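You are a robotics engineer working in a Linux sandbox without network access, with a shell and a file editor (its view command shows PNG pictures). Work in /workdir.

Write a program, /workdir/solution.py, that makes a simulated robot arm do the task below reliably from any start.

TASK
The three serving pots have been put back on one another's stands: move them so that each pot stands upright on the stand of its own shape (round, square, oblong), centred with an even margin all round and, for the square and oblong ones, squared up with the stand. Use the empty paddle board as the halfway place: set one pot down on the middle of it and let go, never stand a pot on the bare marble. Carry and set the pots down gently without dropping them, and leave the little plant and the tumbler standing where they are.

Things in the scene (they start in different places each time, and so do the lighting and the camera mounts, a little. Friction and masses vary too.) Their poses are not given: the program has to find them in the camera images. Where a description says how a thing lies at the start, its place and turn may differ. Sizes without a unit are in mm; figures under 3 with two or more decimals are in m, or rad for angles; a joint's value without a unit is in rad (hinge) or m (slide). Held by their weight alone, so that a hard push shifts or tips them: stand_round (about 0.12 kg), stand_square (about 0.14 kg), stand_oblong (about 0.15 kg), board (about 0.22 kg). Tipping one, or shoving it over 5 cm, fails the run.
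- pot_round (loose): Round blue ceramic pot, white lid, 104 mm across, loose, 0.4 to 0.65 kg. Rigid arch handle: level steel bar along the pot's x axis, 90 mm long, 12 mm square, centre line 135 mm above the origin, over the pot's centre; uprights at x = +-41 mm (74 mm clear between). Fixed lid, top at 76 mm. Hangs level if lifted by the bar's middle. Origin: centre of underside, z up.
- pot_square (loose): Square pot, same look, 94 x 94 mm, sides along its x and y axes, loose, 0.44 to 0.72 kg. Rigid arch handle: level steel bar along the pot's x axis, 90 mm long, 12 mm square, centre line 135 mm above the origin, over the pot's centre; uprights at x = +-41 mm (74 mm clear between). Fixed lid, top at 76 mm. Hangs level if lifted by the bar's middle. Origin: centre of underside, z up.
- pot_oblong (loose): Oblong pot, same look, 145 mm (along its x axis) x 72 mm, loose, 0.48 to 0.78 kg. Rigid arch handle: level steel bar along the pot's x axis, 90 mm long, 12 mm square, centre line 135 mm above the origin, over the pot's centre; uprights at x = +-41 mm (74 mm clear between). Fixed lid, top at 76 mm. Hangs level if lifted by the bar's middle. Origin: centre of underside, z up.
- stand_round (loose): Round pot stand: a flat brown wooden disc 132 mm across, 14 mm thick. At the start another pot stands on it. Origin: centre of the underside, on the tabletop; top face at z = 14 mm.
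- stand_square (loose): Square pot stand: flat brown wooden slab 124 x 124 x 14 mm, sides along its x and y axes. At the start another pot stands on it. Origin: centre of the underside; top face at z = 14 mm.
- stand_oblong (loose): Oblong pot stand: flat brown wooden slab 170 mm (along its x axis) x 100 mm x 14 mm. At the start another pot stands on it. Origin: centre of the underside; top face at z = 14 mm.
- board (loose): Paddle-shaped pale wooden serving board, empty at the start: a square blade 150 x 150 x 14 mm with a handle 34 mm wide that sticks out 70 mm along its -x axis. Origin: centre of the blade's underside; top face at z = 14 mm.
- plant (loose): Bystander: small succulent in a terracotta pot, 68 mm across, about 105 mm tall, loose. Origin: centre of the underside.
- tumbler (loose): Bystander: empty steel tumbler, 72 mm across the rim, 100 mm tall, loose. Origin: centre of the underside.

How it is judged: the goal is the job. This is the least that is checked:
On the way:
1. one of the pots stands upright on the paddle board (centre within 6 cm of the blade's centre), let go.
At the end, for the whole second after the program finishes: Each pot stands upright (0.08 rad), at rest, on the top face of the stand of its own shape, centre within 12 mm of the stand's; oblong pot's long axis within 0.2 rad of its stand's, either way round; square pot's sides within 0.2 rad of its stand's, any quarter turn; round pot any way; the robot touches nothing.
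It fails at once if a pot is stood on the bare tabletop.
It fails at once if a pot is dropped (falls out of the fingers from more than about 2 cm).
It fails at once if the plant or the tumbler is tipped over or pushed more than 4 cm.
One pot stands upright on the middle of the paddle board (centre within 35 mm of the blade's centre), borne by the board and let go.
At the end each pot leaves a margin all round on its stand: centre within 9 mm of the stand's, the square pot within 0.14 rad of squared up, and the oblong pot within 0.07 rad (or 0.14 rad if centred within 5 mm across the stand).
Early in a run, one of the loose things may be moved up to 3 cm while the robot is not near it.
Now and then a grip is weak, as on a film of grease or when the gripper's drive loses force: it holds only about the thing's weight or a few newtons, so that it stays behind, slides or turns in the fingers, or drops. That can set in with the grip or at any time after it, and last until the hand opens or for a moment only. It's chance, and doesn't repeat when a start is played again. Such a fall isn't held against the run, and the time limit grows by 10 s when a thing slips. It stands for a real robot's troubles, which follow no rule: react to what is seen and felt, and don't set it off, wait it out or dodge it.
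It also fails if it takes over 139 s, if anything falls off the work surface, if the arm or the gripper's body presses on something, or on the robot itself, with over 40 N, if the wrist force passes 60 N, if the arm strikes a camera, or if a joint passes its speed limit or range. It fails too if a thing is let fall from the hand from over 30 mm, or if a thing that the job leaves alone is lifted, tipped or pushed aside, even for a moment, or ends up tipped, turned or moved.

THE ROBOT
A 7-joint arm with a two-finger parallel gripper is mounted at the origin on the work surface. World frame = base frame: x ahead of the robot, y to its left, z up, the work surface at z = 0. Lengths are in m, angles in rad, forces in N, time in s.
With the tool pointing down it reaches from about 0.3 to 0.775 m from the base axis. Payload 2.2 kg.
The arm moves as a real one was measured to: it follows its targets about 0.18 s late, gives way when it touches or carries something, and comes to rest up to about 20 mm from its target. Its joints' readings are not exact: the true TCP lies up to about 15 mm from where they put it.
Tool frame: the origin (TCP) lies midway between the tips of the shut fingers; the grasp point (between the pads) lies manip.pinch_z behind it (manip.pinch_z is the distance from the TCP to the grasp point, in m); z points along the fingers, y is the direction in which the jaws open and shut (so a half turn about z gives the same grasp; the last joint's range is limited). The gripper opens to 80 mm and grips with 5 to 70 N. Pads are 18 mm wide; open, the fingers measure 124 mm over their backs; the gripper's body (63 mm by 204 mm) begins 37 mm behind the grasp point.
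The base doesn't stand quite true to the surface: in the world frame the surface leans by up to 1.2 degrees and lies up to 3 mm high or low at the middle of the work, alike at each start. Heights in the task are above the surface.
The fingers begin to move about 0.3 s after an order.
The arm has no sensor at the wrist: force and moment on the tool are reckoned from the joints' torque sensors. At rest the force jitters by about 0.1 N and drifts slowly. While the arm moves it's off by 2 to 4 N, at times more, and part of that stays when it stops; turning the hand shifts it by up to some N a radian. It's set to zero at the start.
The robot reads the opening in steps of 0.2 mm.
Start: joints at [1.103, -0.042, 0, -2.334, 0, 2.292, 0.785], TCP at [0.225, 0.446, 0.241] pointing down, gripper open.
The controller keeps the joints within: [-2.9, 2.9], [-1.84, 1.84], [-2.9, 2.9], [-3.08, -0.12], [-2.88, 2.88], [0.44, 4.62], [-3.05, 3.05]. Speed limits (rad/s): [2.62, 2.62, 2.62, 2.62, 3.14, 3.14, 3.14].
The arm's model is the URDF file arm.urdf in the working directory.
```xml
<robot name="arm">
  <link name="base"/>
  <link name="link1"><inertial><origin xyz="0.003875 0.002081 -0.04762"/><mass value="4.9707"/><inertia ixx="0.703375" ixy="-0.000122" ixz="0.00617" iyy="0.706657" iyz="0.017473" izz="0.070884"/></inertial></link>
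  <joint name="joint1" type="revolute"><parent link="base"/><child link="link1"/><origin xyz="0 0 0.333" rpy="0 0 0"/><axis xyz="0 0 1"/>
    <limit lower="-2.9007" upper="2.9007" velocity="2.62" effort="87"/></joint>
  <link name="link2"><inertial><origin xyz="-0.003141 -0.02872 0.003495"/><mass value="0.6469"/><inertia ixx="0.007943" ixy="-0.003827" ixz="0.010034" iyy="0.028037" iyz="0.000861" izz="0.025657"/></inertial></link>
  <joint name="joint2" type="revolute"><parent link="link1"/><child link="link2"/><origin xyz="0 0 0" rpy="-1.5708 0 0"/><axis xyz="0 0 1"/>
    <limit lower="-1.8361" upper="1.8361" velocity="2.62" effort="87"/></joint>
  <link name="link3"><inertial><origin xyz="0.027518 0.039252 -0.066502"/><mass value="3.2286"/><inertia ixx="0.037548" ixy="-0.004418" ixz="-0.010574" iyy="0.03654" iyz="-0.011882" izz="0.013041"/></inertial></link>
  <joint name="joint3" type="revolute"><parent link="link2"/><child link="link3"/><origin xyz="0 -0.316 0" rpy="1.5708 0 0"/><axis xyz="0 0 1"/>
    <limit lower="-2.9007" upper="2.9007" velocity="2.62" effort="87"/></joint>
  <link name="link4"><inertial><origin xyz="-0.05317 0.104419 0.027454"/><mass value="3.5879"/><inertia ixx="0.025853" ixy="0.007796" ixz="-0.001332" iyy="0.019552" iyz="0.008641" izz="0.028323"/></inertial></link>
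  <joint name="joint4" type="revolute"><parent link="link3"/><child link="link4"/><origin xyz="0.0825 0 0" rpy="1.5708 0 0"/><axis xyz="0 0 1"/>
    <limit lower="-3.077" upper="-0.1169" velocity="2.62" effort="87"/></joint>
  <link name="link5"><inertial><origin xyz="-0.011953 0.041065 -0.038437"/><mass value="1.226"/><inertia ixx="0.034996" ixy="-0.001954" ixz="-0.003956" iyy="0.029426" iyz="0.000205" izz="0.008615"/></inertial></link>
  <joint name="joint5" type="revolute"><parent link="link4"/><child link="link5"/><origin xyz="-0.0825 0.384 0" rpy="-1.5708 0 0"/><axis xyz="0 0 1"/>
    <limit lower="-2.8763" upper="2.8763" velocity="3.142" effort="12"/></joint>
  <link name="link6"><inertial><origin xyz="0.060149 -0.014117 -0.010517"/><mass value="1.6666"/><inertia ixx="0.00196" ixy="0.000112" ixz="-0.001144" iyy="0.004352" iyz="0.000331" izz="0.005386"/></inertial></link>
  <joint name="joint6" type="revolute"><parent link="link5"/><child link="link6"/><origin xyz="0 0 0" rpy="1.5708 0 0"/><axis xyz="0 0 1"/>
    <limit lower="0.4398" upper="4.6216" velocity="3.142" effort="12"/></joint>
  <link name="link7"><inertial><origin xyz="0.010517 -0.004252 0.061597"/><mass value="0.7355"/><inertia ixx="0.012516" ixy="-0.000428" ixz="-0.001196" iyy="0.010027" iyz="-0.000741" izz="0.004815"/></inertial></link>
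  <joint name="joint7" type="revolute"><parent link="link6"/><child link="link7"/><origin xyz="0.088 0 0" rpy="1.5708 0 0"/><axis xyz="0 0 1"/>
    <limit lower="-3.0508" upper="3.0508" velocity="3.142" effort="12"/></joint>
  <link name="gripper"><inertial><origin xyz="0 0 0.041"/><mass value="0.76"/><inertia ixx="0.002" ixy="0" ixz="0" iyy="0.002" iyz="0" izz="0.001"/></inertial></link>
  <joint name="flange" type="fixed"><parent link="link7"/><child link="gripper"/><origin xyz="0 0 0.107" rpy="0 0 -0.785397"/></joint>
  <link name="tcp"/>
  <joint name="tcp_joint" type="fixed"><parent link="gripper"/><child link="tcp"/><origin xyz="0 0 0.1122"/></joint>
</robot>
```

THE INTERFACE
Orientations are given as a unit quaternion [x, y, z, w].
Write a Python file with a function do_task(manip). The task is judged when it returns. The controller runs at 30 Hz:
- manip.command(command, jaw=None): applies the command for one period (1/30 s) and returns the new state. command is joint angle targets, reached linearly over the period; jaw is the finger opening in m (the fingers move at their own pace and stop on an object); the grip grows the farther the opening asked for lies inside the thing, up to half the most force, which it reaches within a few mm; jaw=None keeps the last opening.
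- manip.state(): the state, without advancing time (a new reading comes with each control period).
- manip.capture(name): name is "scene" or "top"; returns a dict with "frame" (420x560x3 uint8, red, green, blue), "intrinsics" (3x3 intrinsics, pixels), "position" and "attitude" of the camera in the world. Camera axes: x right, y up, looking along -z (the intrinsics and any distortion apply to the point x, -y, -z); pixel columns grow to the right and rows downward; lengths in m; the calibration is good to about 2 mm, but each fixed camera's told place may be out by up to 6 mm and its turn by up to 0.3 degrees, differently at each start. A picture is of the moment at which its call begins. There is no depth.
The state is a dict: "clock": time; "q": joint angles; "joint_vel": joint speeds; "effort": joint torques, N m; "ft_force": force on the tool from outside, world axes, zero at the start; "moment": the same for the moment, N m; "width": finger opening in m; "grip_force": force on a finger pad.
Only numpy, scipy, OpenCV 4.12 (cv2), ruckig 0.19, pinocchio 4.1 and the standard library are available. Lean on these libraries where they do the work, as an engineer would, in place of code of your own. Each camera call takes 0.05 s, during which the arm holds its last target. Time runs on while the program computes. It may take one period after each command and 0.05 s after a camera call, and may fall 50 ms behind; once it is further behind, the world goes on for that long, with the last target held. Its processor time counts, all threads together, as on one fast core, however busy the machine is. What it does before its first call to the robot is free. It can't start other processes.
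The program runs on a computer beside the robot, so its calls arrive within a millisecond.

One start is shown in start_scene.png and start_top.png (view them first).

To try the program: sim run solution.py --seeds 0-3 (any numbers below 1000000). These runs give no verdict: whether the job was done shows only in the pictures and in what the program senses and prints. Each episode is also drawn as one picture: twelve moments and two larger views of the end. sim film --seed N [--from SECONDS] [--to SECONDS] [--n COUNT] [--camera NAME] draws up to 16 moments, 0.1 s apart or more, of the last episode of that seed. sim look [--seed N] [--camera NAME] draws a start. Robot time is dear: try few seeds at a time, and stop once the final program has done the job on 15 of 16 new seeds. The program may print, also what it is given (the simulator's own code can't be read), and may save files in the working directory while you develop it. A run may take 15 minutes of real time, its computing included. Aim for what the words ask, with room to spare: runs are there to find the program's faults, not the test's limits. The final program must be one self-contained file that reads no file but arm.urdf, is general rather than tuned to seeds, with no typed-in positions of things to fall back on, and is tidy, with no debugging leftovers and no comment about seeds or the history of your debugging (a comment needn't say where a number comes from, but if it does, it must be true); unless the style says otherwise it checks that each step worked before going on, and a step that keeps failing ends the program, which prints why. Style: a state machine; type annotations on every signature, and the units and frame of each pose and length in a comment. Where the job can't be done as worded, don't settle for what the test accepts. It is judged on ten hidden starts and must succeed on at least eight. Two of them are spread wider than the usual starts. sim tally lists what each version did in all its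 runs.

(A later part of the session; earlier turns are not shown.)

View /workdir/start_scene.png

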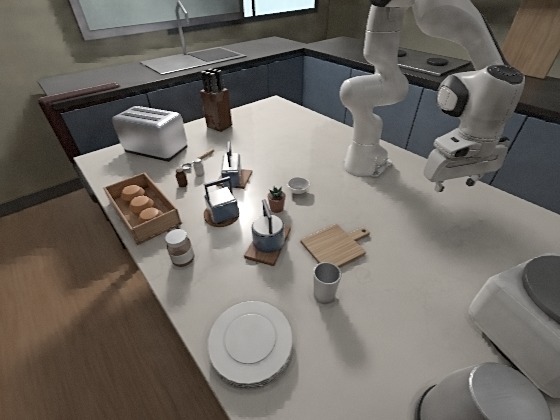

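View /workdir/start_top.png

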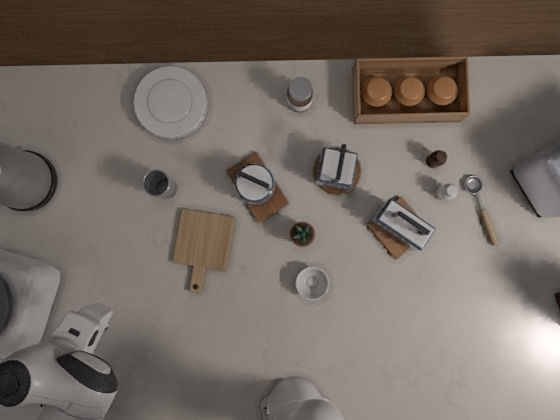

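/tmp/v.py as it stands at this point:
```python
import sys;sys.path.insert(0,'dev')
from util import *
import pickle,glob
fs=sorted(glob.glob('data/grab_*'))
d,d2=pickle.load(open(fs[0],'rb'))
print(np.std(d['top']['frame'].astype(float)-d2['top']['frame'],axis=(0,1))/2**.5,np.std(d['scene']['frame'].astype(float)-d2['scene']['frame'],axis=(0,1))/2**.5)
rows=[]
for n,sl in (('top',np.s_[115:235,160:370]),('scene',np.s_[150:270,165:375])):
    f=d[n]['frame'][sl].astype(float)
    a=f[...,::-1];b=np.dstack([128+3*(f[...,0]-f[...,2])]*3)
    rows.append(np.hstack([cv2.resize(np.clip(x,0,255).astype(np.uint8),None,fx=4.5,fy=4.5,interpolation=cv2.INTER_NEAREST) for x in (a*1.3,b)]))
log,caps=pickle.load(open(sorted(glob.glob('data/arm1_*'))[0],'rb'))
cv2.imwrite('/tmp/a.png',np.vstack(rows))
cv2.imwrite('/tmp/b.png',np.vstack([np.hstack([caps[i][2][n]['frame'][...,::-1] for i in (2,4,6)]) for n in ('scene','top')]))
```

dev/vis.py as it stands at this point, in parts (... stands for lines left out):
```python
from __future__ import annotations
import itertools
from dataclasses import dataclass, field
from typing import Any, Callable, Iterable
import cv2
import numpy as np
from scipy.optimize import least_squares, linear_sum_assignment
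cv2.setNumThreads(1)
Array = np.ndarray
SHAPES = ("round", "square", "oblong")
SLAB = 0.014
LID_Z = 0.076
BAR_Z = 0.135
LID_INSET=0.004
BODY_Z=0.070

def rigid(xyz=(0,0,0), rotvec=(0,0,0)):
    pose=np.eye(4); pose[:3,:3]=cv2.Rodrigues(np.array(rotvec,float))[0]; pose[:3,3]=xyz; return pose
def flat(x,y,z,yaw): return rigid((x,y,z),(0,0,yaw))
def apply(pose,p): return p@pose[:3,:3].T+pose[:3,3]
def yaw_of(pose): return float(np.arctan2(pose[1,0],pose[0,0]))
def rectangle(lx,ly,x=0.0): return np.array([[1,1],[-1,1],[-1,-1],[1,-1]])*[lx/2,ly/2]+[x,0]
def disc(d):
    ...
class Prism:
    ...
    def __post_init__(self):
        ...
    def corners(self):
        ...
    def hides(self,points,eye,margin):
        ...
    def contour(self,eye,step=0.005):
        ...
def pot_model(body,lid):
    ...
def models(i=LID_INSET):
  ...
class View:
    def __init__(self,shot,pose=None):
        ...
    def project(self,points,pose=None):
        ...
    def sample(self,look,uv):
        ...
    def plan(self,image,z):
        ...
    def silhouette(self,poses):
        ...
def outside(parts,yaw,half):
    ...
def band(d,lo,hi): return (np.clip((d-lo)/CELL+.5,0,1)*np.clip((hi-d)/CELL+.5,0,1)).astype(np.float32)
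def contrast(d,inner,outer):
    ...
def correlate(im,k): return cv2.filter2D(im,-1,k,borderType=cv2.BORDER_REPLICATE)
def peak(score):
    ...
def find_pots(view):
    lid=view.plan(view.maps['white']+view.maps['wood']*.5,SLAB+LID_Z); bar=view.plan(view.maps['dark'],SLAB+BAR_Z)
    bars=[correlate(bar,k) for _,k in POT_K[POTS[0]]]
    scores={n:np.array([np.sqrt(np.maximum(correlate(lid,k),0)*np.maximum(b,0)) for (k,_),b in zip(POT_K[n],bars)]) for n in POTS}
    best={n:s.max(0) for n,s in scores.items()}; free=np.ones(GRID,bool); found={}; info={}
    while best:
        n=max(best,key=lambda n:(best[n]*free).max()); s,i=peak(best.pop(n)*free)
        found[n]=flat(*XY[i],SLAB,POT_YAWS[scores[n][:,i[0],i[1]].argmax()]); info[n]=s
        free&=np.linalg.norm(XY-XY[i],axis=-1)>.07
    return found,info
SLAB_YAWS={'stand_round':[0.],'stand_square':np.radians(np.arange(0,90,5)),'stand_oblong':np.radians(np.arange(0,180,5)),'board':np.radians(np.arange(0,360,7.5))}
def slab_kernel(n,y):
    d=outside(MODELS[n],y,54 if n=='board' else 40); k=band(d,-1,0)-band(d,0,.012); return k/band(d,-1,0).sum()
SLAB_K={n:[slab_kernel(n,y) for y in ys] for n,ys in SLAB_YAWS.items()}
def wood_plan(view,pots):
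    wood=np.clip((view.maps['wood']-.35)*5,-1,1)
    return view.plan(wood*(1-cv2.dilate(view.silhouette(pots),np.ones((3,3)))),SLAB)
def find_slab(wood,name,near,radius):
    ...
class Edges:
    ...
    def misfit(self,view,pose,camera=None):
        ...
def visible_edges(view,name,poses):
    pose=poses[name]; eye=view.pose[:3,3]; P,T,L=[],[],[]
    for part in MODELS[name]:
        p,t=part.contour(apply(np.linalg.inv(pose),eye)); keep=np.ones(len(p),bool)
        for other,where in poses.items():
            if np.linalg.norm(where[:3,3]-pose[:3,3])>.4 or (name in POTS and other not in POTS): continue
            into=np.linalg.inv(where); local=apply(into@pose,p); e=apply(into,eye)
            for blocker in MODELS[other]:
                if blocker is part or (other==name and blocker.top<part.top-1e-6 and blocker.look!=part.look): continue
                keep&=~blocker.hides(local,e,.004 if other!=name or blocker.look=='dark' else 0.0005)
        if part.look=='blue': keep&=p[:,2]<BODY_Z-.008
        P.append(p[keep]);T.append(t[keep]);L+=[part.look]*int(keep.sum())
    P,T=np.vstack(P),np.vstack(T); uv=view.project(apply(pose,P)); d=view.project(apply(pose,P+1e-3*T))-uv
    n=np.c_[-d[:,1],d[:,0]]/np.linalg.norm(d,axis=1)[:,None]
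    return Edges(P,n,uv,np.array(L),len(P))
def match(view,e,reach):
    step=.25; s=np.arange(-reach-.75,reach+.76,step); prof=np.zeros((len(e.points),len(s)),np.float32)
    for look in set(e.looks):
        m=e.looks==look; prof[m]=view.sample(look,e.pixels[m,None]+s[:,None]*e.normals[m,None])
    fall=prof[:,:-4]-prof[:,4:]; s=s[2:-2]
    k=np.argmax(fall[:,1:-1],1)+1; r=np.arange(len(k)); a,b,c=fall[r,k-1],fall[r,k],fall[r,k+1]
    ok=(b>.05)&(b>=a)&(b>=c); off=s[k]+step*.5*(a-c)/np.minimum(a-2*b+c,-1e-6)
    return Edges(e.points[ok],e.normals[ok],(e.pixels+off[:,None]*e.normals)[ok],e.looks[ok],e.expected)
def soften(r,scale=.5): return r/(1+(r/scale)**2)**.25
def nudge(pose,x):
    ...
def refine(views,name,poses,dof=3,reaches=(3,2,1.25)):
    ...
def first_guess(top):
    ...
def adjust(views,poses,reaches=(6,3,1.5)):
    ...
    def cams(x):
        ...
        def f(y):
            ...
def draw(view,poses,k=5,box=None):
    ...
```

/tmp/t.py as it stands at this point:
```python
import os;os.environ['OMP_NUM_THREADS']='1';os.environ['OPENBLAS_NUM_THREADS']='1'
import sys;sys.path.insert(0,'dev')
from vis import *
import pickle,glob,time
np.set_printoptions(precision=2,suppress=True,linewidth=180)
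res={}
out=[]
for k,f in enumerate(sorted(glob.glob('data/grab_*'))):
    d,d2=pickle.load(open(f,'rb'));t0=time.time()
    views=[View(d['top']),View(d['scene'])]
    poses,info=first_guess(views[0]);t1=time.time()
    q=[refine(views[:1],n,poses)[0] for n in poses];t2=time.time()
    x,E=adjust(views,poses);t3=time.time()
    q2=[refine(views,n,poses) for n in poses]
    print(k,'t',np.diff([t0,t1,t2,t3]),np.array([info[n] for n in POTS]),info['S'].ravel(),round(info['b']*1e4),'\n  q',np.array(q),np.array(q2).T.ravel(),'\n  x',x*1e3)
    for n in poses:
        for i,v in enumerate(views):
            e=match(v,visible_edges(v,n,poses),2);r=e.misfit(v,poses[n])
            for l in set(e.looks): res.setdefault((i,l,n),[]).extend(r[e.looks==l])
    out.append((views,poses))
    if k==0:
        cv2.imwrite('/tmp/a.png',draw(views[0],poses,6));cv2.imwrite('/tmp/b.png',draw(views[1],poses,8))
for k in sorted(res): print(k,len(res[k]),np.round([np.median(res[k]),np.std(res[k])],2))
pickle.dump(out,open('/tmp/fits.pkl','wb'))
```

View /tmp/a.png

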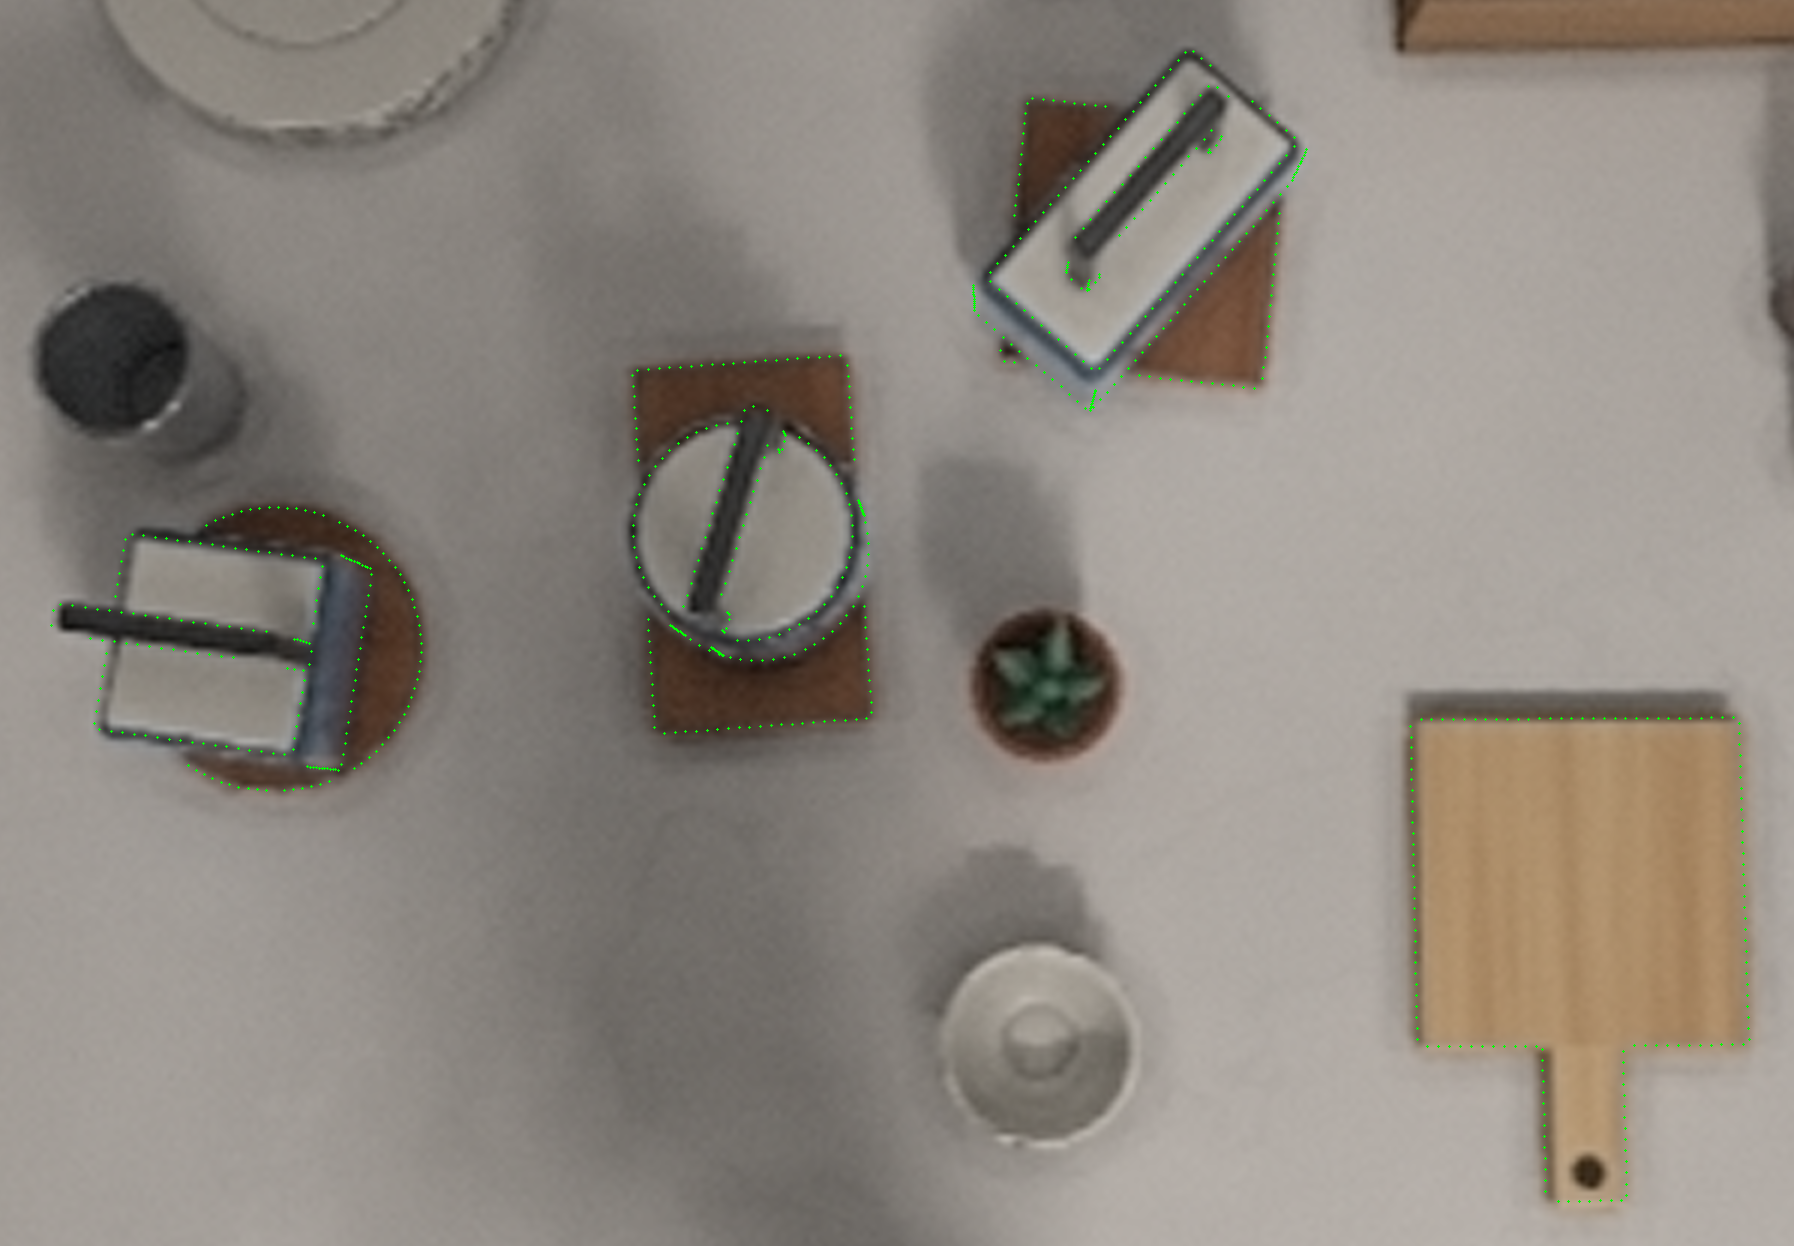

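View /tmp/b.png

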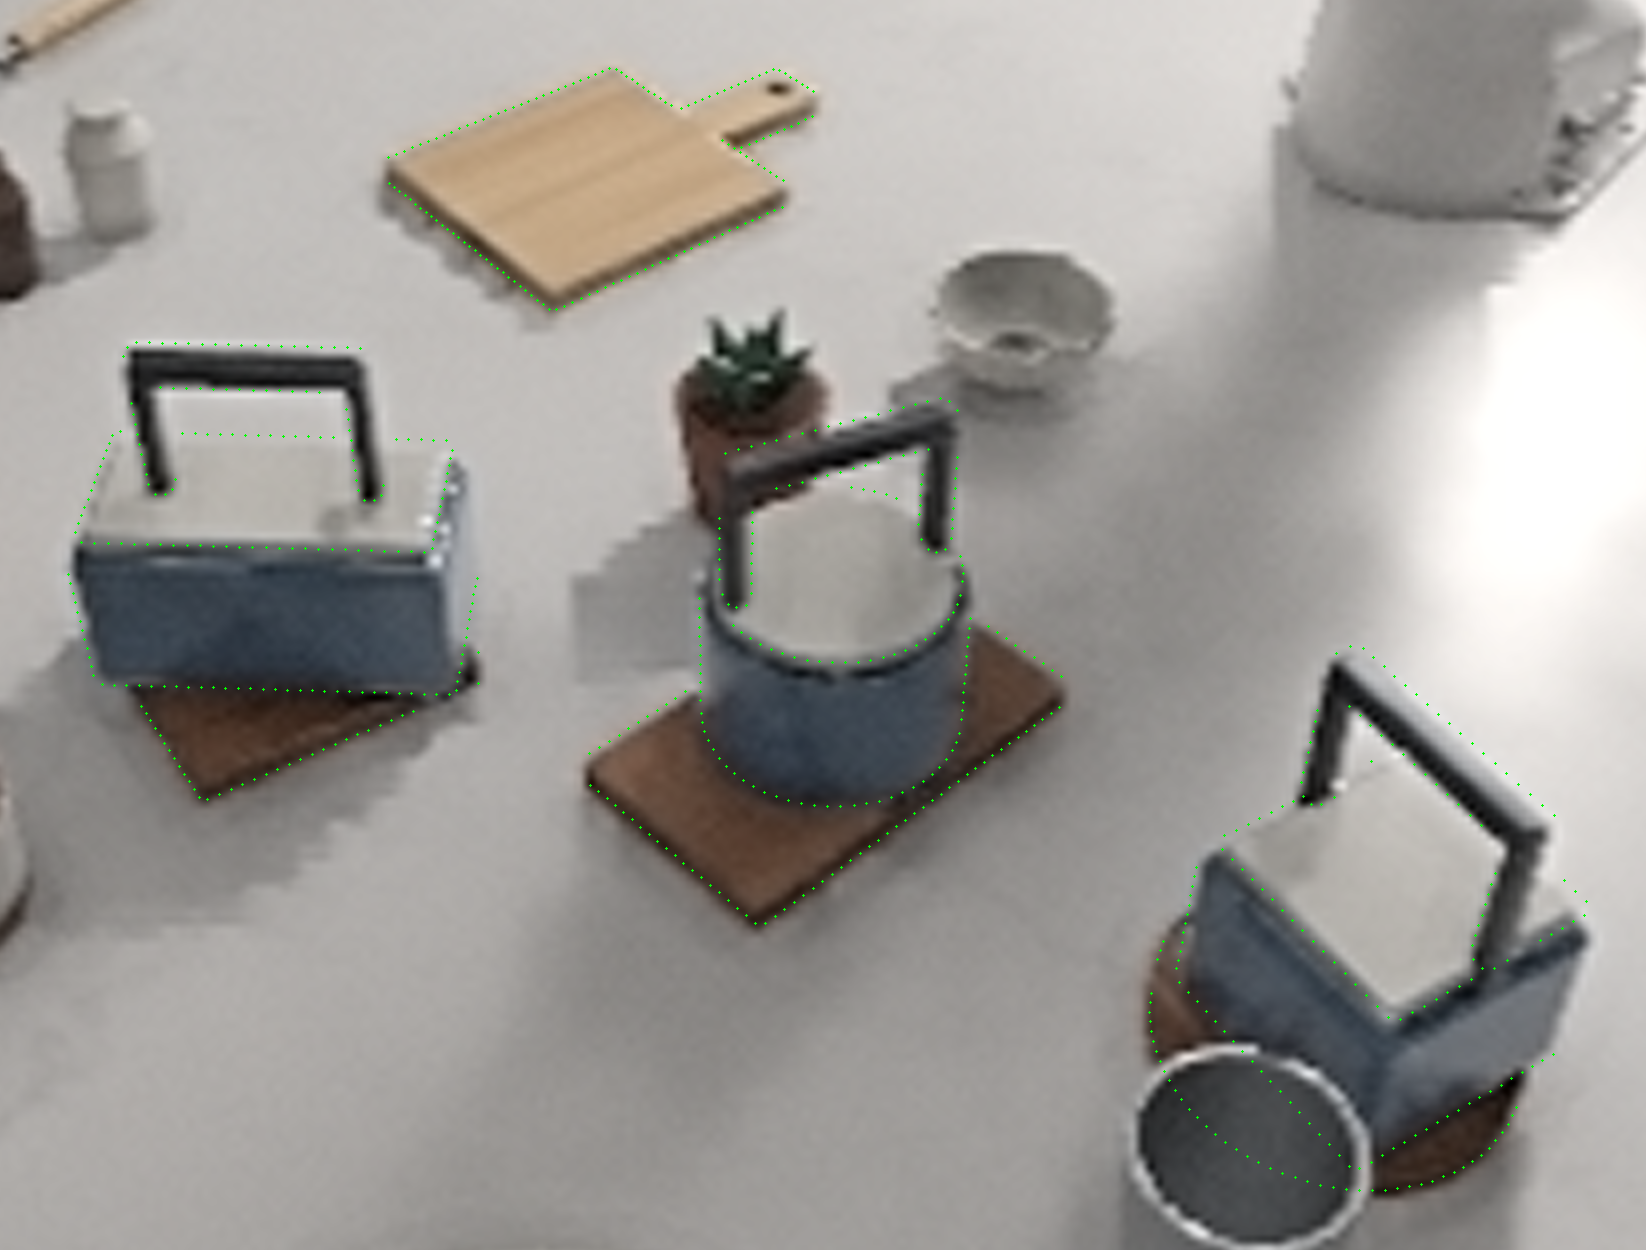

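```bash
cd /workdir; cat > /tmp/v.py <<'E'
import sys;sys.path.insert(0,'dev')
from vis import *
import pickle
out=pickle.load(open('/tmp/fits.pkl','rb'))
rows=[]
for n in POTS:
    order=sorted(range(len(out)),key=lambda k:np.linalg.norm(out[k][1][n][:3,3]-out[k][0][1].pose[:3,3]))[:5];row=[]
    for k in order:
        v=out[k][0][1];u=v.project(apply(out[k][1][n],np.array([[0,0,.065]])))[0].astype(int)
        row.append(cv2.resize(v.frame[u[1]-35:u[1]+35,u[0]-35:u[0]+35,::-1],(370,370),interpolation=cv2.INTER_LANCZOS4))
    rows.append(np.hstack(row))
cv2.imwrite('/tmp/a.png',np.vstack(rows))
a=[draw(out[k][0][0],out[k][1],4) for k in (1,3)];w=max(x.shape[1] for x in a)
cv2.imwrite('/tmp/b.png',np.vstack([cv2.copyMakeBorder(x,0,0,0,w-x.shape[1],0) for x in a]))
# straightness of table edge
for k in (0,2,4):
    f=out[k][0][0].frame.astype(float).mean(2);g=np.diff(cv2.GaussianBlur(f,(5,1),1)[:110],axis=0);xs=np.r_[5:330,490:555];ys=[]
    for x in xs:
        i=g[20:100,x].argmax()+20;w=np.maximum(g[i-2:i+3,x],0);ys.append((w*np.arange(i-2,i+3)).sum()/w.sum())
    ys=np.array(ys);m=np.ones(len(xs),bool)
    for it in range(6):
        p=np.polyfit(xs[m]-284,ys[m],2);r=ys-np.polyval(p,xs-284);m=np.abs(r)<max(.4,2*np.median(np.abs(r)))
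    print(p[0]*280**2,p[1:],m.mean())
E
python3 /tmp/v.py
```

View /tmp/a.png

View /tmp/b.png

```text
-0.009166709342771782 [-1.87731010e-02  6.47126196e+01] 0.9846153846153847
-0.02579035800413842 [2.64352640e-02 6.24167474e+01] 1.0
-0.0008384567694761944 [1.80016704e-02 5.42983685e+01] 1.0
```

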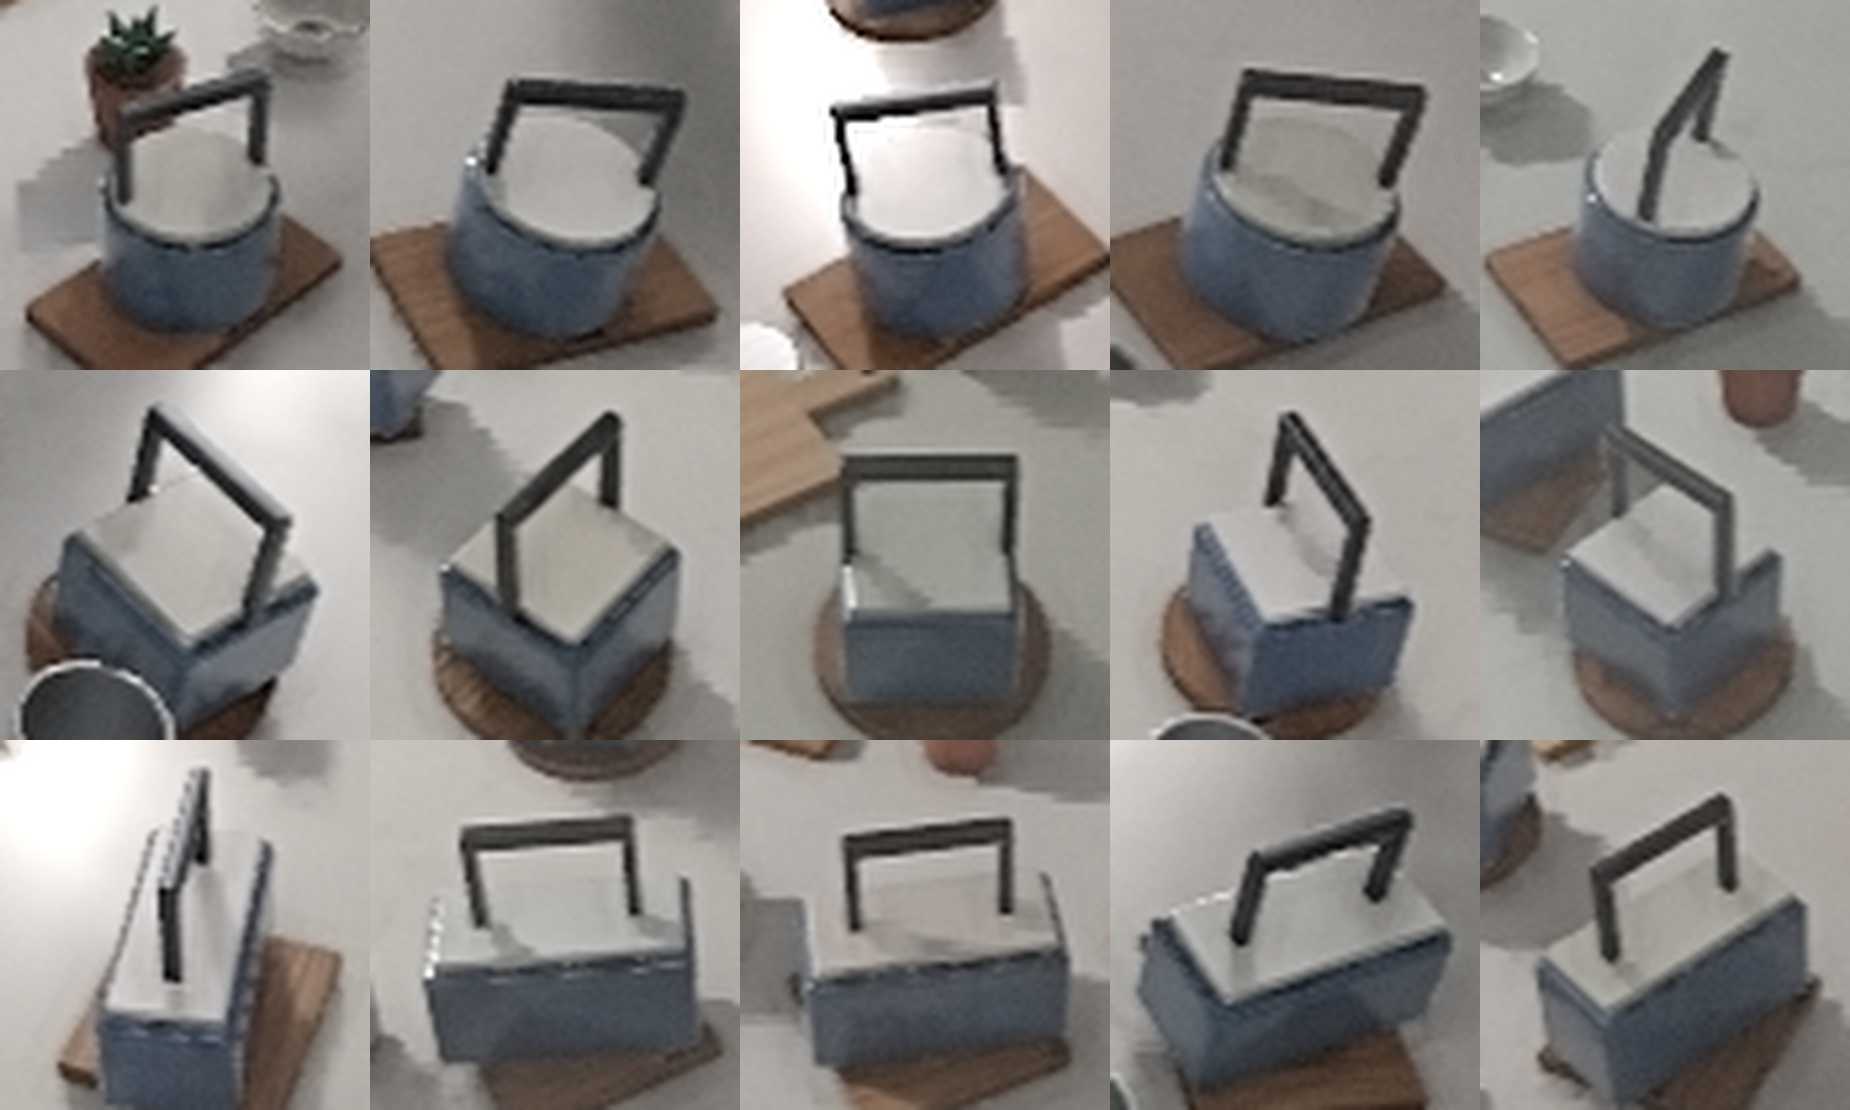

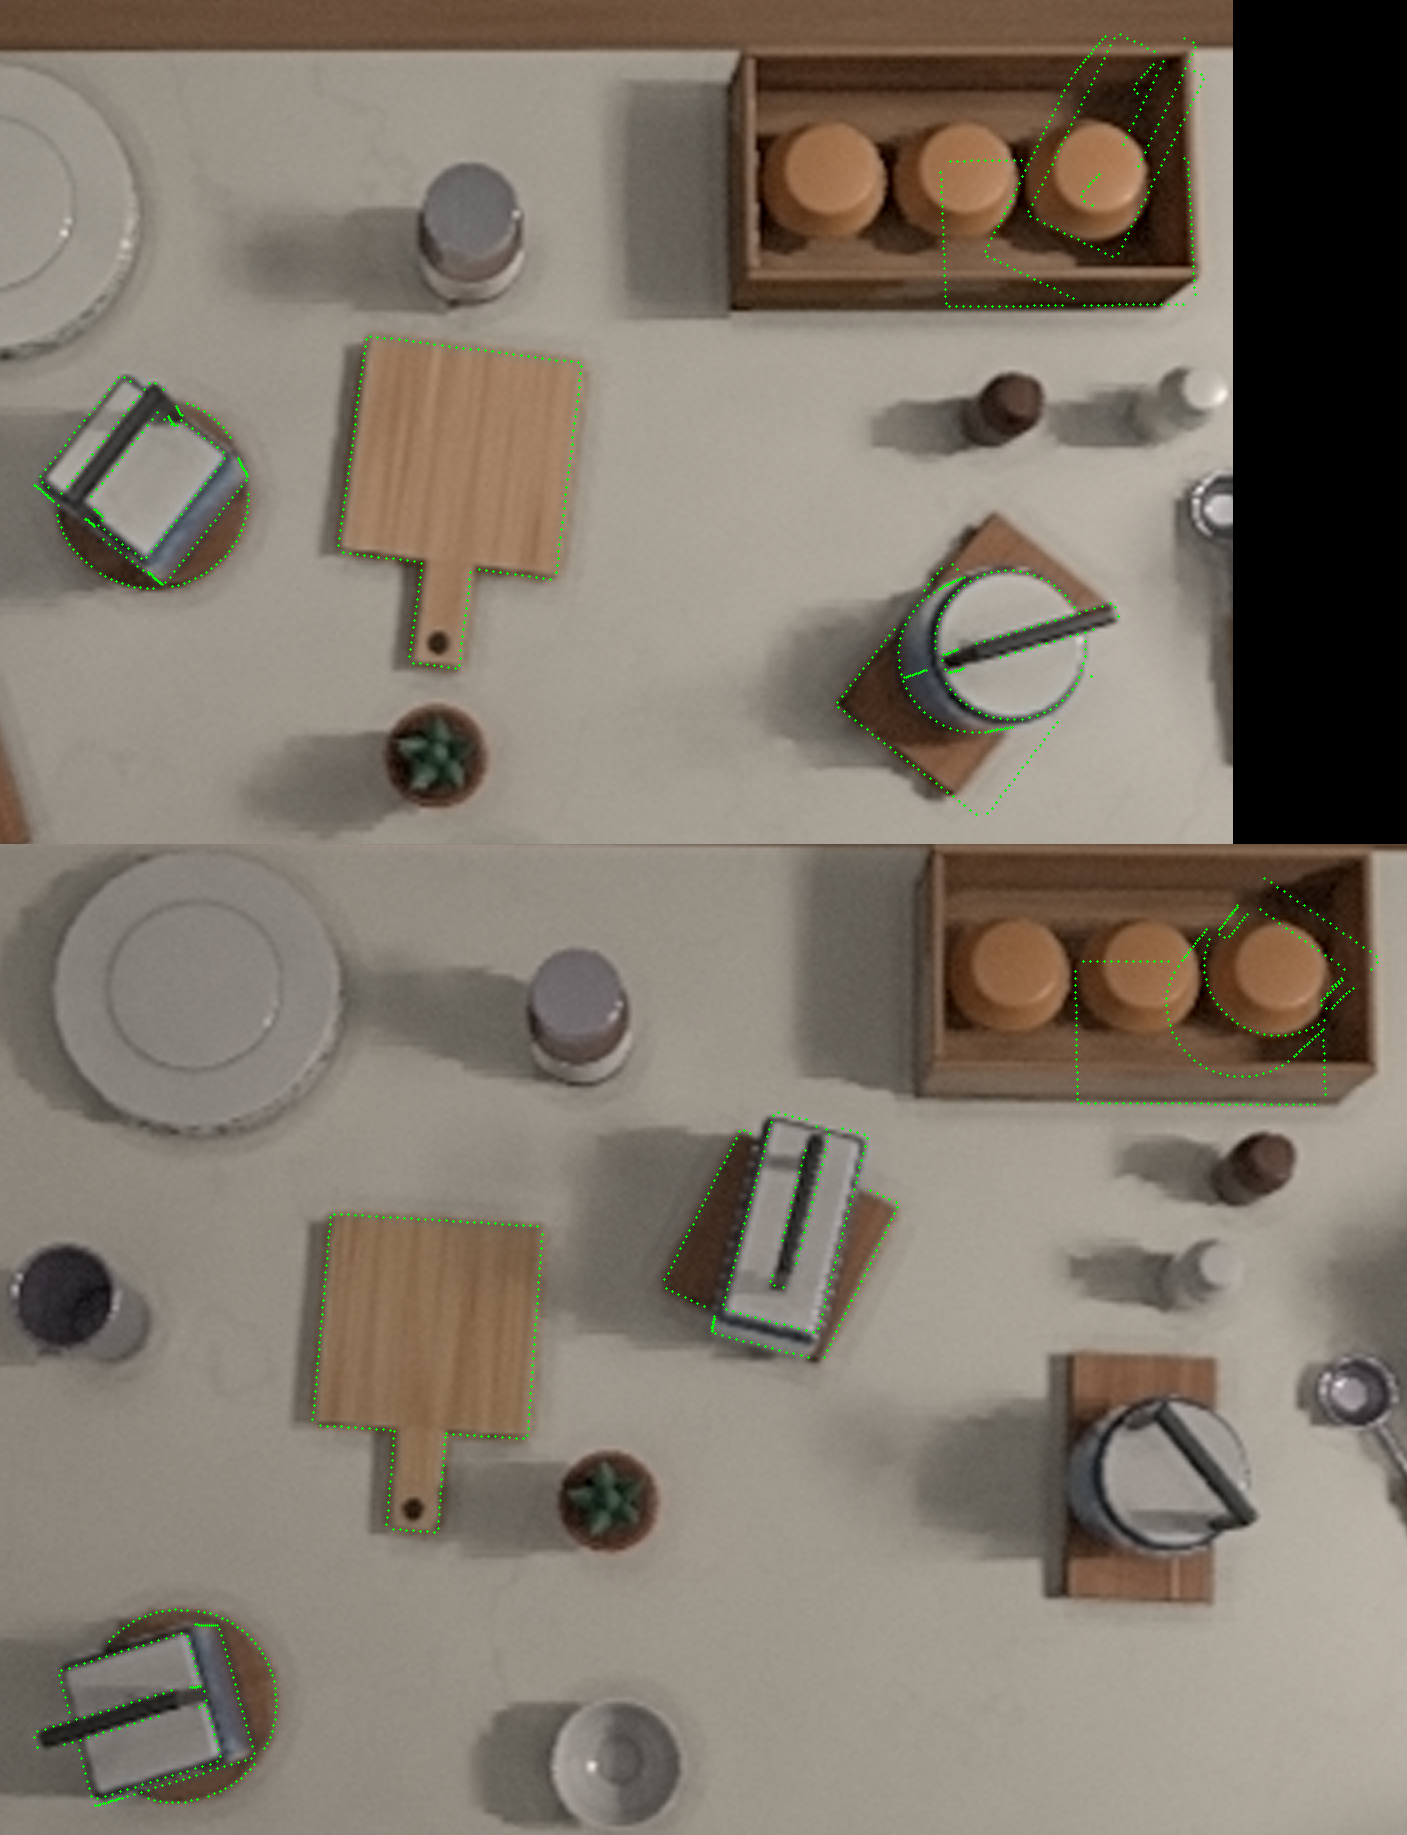

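```bash
cd /workdir; python3 - <<'E'
import re
s=open('dev/vis.py').read()
a=s.index("POT_K=");b=s.index("SLAB_YAWS=")
s=s[:a]+'''POT_K={n:[(contrast(outside(MODELS[n][1:2],y,32),(-.012,-.002),(-.0005,.006)),contrast(outside(MODELS[n][2:3],y,32),(-1,-.001),(.002,.008))) for y in POT_YAWS] for n in POTS}
def find_pots(view):
    lid=view.plan(view.maps['white']-np.abs(view.maps['wood'])*.7,SLAB+LID_Z); bar=view.plan(view.maps['dark'],SLAB+BAR_Z)
    neutral=cv2.blur(view.plan(view.maps['wood'],SLAB+LID_Z),(17,17))<.15
    bars=[correlate(bar,k) for _,k in POT_K[POTS[0]]]
    scores={n:np.array([correlate(lid,k)+.4*np.minimum(b,.4) for (k,_),b in zip(POT_K[n],bars)]) for n in POTS}
    best={n:s.max(0) for n,s in scores.items()}; free=neutral; found={}; info={}
    allb=dict(best)
    while best:
        n=max(best,key=lambda n:(best[n]*free).max()); s,i=peak(best.pop(n)*free)
        found[n]=flat(*XY[i],SLAB,POT_YAWS[scores[n][:,i[0],i[1]].argmax()]); info[n]=s
        here=np.linalg.norm(XY-XY[i],axis=-1)<.07
        info['alt'+n]=max((allb[m]*here).max() for m in POTS if m!=n)
        free=free&~here
    info['rest']=[(allb[m]*free).max() for m in POTS]
    return found,info
'''+s[b:]
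s=s.replace("""        if part.look=='blue': keep&=p[:,2]<BODY_Z-.008
""","""        if part.look=='blue': keep&=p[:,2]<BODY_Z-.008
        if part.look=='white':
            rim=p+np.c_[t[:,1],-t[:,0],np.zeros(len(t))]*.003; rim[:,2]=BODY_Z
            keep&=~part.hides(rim,apply(np.linalg.inv(pose),eye),0)
        # thin out foreshortened edges
        uv=view.project(apply(pose,p)); dl=np.linalg.norm(view.project(apply(pose,p+.005*t))-uv,axis=1)
        keep&=np.diff(np.floor(np.cumsum(np.r_[0,np.minimum(dl,1)])))>0
""")
s=s.replace("off=s[k]+step*.5*(a-c)/np.minimum(a-2*b+c,-1e-6)","off=s[k]+step*.5*(a-c)/np.minimum(a-2*b+c,-1e-6)+np.array([BIAS[l] for l in e.looks])")
s=s.replace("LID_INSET=0.004","LID_INSET=0.006\nBIAS={'wood':0,'blue':.3,'dark':.5,'white':0}")
open('dev/vis.py','w').write(s)
t=open('/tmp/t.py').read().replace("info['S'].ravel(),","np.array([info['alt'+n] for n in POTS]),np.array(info['rest']),")
open('/tmp/t.py','w').write(t)
E
python3 /tmp/t.py
cat > /tmp/g.py <<'E'
import os;os.environ['OMP_NUM_THREADS']='1';os.environ['OPENBLAS_NUM_THREADS']='1'
import sys;sys.path.insert(0,'dev')
from vis import *
import pickle
from scipy.sparse import lil_matrix
np.set_printoptions(precision=2,suppress=True,linewidth=180)
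out=pickle.load(open('/tmp/fits.pkl','rb'))
LK=['wood','blue','white','dark']
data=[[(k,i,n,match(v,visible_edges(v,n,poses),2)) for k,n in enumerate(poses) for i,v in enumerate(views)] for views,poses in out]
sig=np.r_[[.003]*3,[.0025]*3,[.003]*3,[.0025]*3]
G=3+6+10+2
def scene(g,y,s):
    views,poses=out[s];table=rigid((.5,0,g[0]),(g[1],g[2],0))@rigid((-.5,0,0));r=[y[:12]/sig,y[12:]/.1]
    C=[np.linalg.inv(table)@v.told@rigid(y[6*i:6*i+3],y[6*i+3:6*i+6]) for i,v in enumerate(views)]
    for k,i,n,e in data[s]:
        v=views[i];P=e.points.copy();P[e.looks=='white',2]+=g[19];P[(e.looks=='blue')&(P[:,2]==0),2]+=g[20]
        uv=v.project(apply(nudge(poses[n],y[12+3*k:15+3*k]),P),C[i]);c=v.K[:2,2];uv=(uv-c)*(1+g[3+3*i])+c+g[4+3*i:6+3*i]
        li=np.array([LK.index(l) for l in e.looks],int) if n!='board' else 4
        r.append(soften(np.sum((uv-e.pixels)*e.normals,1)-g[9+5*i+np.array(li)]))
    return np.concatenate(r)
for name,pr in (('free intr',[.005,1.5,1.5]),('fixed intr',[1e-5,1e-3,1e-3])):
  g=np.zeros(G);Y=np.zeros((len(out),33));gs=np.r_[.01,.02,.02,pr,pr,[1]*10,.003,.003]
  for it in range(8):
    H=np.diag(1/gs**2);b=-g/gs**2;st=[]
    for s in range(len(out)):
        z=np.r_[g,Y[s]];f=lambda z:scene(z[:G],z[G:],s);r=f(z);J=np.array([(f(z+1e-6*e)-r)/1e-6 for e in np.eye(len(z))]).T
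        A=J.T@J;c=-J.T@r;Di=np.linalg.inv(A[G:,G:]);H=H+A[:G,:G]-A[:G,G:]@Di@A[G:,:G];b=b+c[:G]-A[:G,G:]@Di@c[G:];st.append((Di,A[G:,:G],c[G:]))
    dg=np.linalg.solve(H,b);g+=dg
    for s,(Di,B,c) in enumerate(st): Y[s]+=Di@(c-B@dg)
  sd=np.sqrt(np.diag(np.linalg.inv(H)))
  print(name,'cost',sum((scene(g,Y[s],s)**2).sum() for s in range(len(out))),'table',g[:3]*1e3,sd[:3]*1e3,'intr',g[3:9]*[1e3,1,1,1e3,1,1],sd[3:9]*[1e3,1,1,1e3,1,1],'\nbias',g[9:19],'dz',g[19:]*1e3)
  print(Y[:,:12].mean(0)*1e3,Y[:,:12].std(0)*1e3)
E
python3 /tmp/g.py
```

```text
0 t [1.02 0.07 0.27] [0.46 0.49 0.56] [0.39 0.4  0.44] [0.27 0.36 0.34] 300 
  q [0.8  0.81 0.84 0.93 0.77 0.86 0.9 ] [0.84 0.87 0.86 0.92 0.83 0.91 0.93 0.77 0.62 0.79 0.42 0.76 0.77 0.82] 
  x [ 5.03  1.19 -4.25  1.03  3.15  0.07  1.94  1.81 -4.91  1.37  1.58 -0.31 -6.01 16.51  0.77]
1 t [0.95 0.06 0.27] [0.56 0.47 0.4 ] [0.42 0.36 0.33] [0.24 0.34 0.36] 297 
  q [0.84 0.8  0.16 0.94 0.34 0.78 0.91] [0.87 0.88 0.17 0.91 0.34 0.87 0.87 0.78 0.86 0.15 0.9  0.13 0.62 0.8 ] 
  x [ 2.55  3.81  0.21 -3.85  1.69 -1.05 -1.39  2.8  -3.3  -2.15 -1.45  1.98  0.42 17.42 14.98]
2 t [1.   0.07 0.27] [0.42 0.49 0.48] [0.39 0.46 0.39] [0.2  0.29 0.36] 274 
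  q [0.94 0.85 0.89 0.85 0.76 0.87 0.84] [0.94 0.89 0.87 0.84 0.71 0.88 0.86 0.81 0.59 0.92 0.84 0.95 0.79 0.75] 
  x [ 0.77  4.29  0.41 -2.24  0.07 -0.44 -2.78 -0.03 -4.41  1.91 -1.47  0.08 -2.21 15.99 -3.48]
3 t [0.96 0.07 0.25] [0.42 0.5  0.39] [0.4  0.44 0.39] [0.39 0.47 0.34] 288 
  q [0.42 0.82 0.15 0.25 0.56 0.69 0.91] [0.41 0.83 0.14 0.28 0.65 0.87 0.9  0.18 0.66 0.15 0.04 0.45 0.71 0.86] 
  x [ 2.54  0.86 -4.38 -2.74  1.67 -3.01  0.73  1.14 -2.75 -1.9   1.36  3.66 -5.14 10.25  9.7 ]
4 t [1.   0.07 0.32] [0.42 0.5  0.51] [0.4  0.35 0.36] [0.22 0.32 0.4 ] 279 
  q [0.86 0.84 0.81 0.88 0.82 0.8  0.91] [0.85 0.87 0.81 0.84 0.92 0.88 0.9  0.78 0.67 0.66 0.84 0.83 0.66 0.9 ] 
  x [ 0.69  2.19 -2.51 -1.69  1.01 -1.32 -1.3   0.1  -2.66 -0.    0.29  0.78 -4.07  7.79 -2.33]
5 t [1.   0.06 0.24] [0.52 0.54 0.54] [0.49 0.45 0.27] [0.27 0.35 0.36] 300 
  q [0.89 0.79 0.87 0.8  0.75 0.86 0.89] [0.91 0.81 0.89 0.78 0.81 0.78 0.77 0.76 0.72 0.88 0.91 0.86 0.78 0.89] 
  x [ 2.12  1.13 -4.61 -0.85  0.9  -4.   -0.01  2.7  -1.01 -1.3   2.65  3.18 -3.18  9.35  1.38]
6 t [0.98 0.06 0.25] [0.5  0.54 0.51] [0.48 0.45 0.5 ] [0.28 0.38 0.4 ] 298 
  q [0.86 0.89 0.95 0.88 0.75 0.71 0.98] [0.87 0.84 0.93 0.77 0.85 0.72 0.97 0.81 0.73 0.94 0.8  0.54 0.75 0.75] 
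  x [ 2.16  1.94 -4.84 -1.47 -1.97  0.24 -0.31  3.41 -1.35  0.9  -1.8   2.   -2.9   7.88 -2.42]
7 t [1.   0.08 0.27] [0.42 0.41 0.54] [0.41 0.28 0.3 ] [0.23 0.35 0.42] 291 
  q [0.79 0.9  0.75 0.85 0.94 0.85 0.84] [0.81 0.87 0.74 0.85 0.96 0.9  0.78 0.92 0.92 0.9  0.96 0.89 0.69 0.9 ] 
  x [ 2.24 -0.45 -2.3  -0.44  1.22  0.94  1.7   0.11 -1.96  0.24 -0.2   0.2  -3.55  5.9  -3.66]
8 t [0.99 0.07 0.26] [0.46 0.47 0.56] [0.42 0.36 0.37] [0.24 0.34 0.43] 284 
  q [0.82 0.92 0.87 0.85 0.72 0.74 0.86] [0.86 0.91 0.86 0.8  0.8  0.91 0.85 0.88 0.65 0.8  0.73 0.78 0.75 0.85] 
  x [ 1.52  1.49 -2.36 -1.29  1.92 -1.51 -0.23 -0.18 -2.92 -0.17  1.2   0.64 -4.25  7.37 -4.24]
9 t [1.01 0.06 0.27] [0.49 0.5  0.55] [0.45 0.42 0.49] [0.24 0.27 0.33] 290 
  q [0.88 0.92 0.77 0.88 0.92 0.71 0.92] [0.9  0.94 0.79 0.89 0.92 0.94 0.9  0.66 0.67 0.84 0.84 0.75 0.79 0.87] 
  x [ 1.74  4.43 -2.25 -3.81  1.13 -1.79 -2.68  1.4  -4.21 -0.27 -0.97  1.68 -3.48 18.9  -2.47]
10 t [1.   0.06 0.26] [0.55 0.49 0.53] [0.41 0.33 0.47] [0.28 0.38 0.38] 292 
  q [0.79 0.88 0.75 0.93 0.83 0.9  0.97] [0.78 0.9  0.74 0.95 0.81 0.9  0.96 0.75 0.79 0.6  0.79 0.87 0.81 0.87] 
  x [ 3.96  0.9  -3.29  0.18  0.65 -0.36  1.53  2.58 -2.9   1.06  0.73  1.24 -3.09  9.41  1.53]
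11 t [1.03 0.07 0.26] [0.39 0.47 0.42] [0.47 0.46 0.25] [0.23 0.31 0.33] 297 
  q [0.47 0.9  0.46 0.84 0.92 0.7  0.86] [0.47 0.95 0.51 0.81 0.83 0.88 0.86 0.47 0.76 0.58 0.72 0.86 0.66 0.83] 
  x [ 2.07  2.7  -3.49 -1.03  3.09 -1.97 -1.08  0.43 -4.11 -0.46  1.79 -0.09 -5.64  8.85 -4.42]
12 t [1.   0.08 0.26] [0.43 0.44 0.58] [0.4  0.33 0.44] [0.24 0.34 0.39] 289 
  q [0.85 0.76 0.8  0.85 0.8  0.94 0.96] [0.92 0.8  0.86 0.84 0.86 0.91 0.97 0.69 0.84 0.71 0.85 0.68 0.78 0.7 ] 
  x [ 0.46  2.3  -4.15 -1.7   0.67 -3.07 -1.61  0.66 -1.94 -0.1   1.31  1.8  -4.86 11.05 -7.57]
13 t [1.07 0.07 0.3 ] [0.35 0.45 0.5 ] [0.34 0.39 0.39] [0.17 0.23 0.3 ] 291 
  q [0.95 0.87 0.86 0.82 0.87 0.8  0.9 ] [0.95 0.91 0.83 0.85 0.84 0.81 0.9  0.73 0.82 0.6  0.69 0.89 0.88 0.8 ] 
  x [ 3.49  4.37 -1.97 -2.59  0.99 -0.26 -1.09  3.34 -4.46  0.1  -1.    0.69 -2.03 10.9  -4.6 ]
(0, np.str_('blue'), 'pot_oblong') 565 [0.36 0.72]
(0, np.str_('blue'), 'pot_round') 536 [-0.09  0.8 ]
(0, np.str_('blue'), 'pot_square') 497 [0.19 0.75]
(0, np.str_('dark'), 'pot_oblong') 531 [0.06 0.45]
(0, np.str_('dark'), 'pot_round') 616 [0.07 0.53]
(0, np.str_('dark'), 'pot_square') 570 [0.01 0.54]
(0, np.str_('white'), 'pot_oblong') 926 [-0.08  0.3 ]
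(0, np.str_('white'), 'pot_round') 659 [-0.07  0.38]
(0, np.str_('white'), 'pot_square') 681 [-0.05  0.49]
(0, np.str_('wood'), 'board') 2062 [-0.21  0.46]
(0, np.str_('wood'), 'stand_oblong') 1111 [0.19 0.49]
(0, np.str_('wood'), 'stand_round') 733 [0.05 0.58]
(0, np.str_('wood'), 'stand_square') 755 [0.27 0.61]
(1, np.str_('blue'), 'pot_oblong') 759 [0.44 0.73]
(1, np.str_('blue'), 'pot_round') 651 [0.27 0.7 ]
(1, np.str_('blue'), 'pot_square') 589 [0.41 0.68]
(1, np.str_('dark'), 'pot_oblong') 774 [0.09 0.6 ]
(1, np.str_('dark'), 'pot_round') 869 [0.12 0.49]
(1, np.str_('dark'), 'pot_square') 737 [0.19 0.6 ]
(1, np.str_('white'), 'pot_oblong') 572 [-0.17  0.59]
(1, np.str_('white'), 'pot_round') 359 [0.01 0.55]
(1, np.str_('white'), 'pot_square') 338 [-0.21  0.56]
(1, np.str_('wood'), 'board') 1808 [0.28 0.49]
(1, np.str_('wood'), 'stand_oblong') 876 [0.39 0.58]
(1, np.str_('wood'), 'stand_round') 607 [0.18 0.56]
(1, np.str_('wood'), 'stand_square') 492 [0.27 0.54]
free intr cost 2878.93638106689 table [ 2.61 12.81  1.62] [1.69 1.4  1.52] intr [-4.33  0.46 -1.17 -5.19 -0.93  0.46] [1.98 0.59 0.65 2.01 0.37 0.55] 
bias [ 0.28  0.26 -0.    0.08 -0.12  0.52  0.67  0.37  0.17  0.37] dz [-2.3  -0.56]
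[ 0.11  0.38 -0.29 -0.04 -0.11 -0.11 -0.21  0.41 -0.03  0.01 -0.06  0.06] [1.11 1.78 2.5  1.24 1.41 1.26 1.42 1.76 1.4  1.73 1.44 1.71]
fixed intr cost 2895.6996897910553 table [-0.34 13.65 -0.72] [0.99 0.8  0.9 ] intr [-0. -0. -0. -0. -0. -0.] [0.01 0.   0.   0.01 0.   0.  ] 
bias [ 0.32  0.27  0.02  0.08 -0.09  0.57  0.72  0.4   0.17  0.41] dz [-2.32 -0.44]
[ 0.6   0.99 -0.22 -0.51 -0.01 -0.75 -0.35  0.81 -0.7  -0.06  0.25  0.59] [1.11 1.77 2.47 1.29 1.35 1.27 1.41 1.77 1.34 1.78 1.45 1.69]
```

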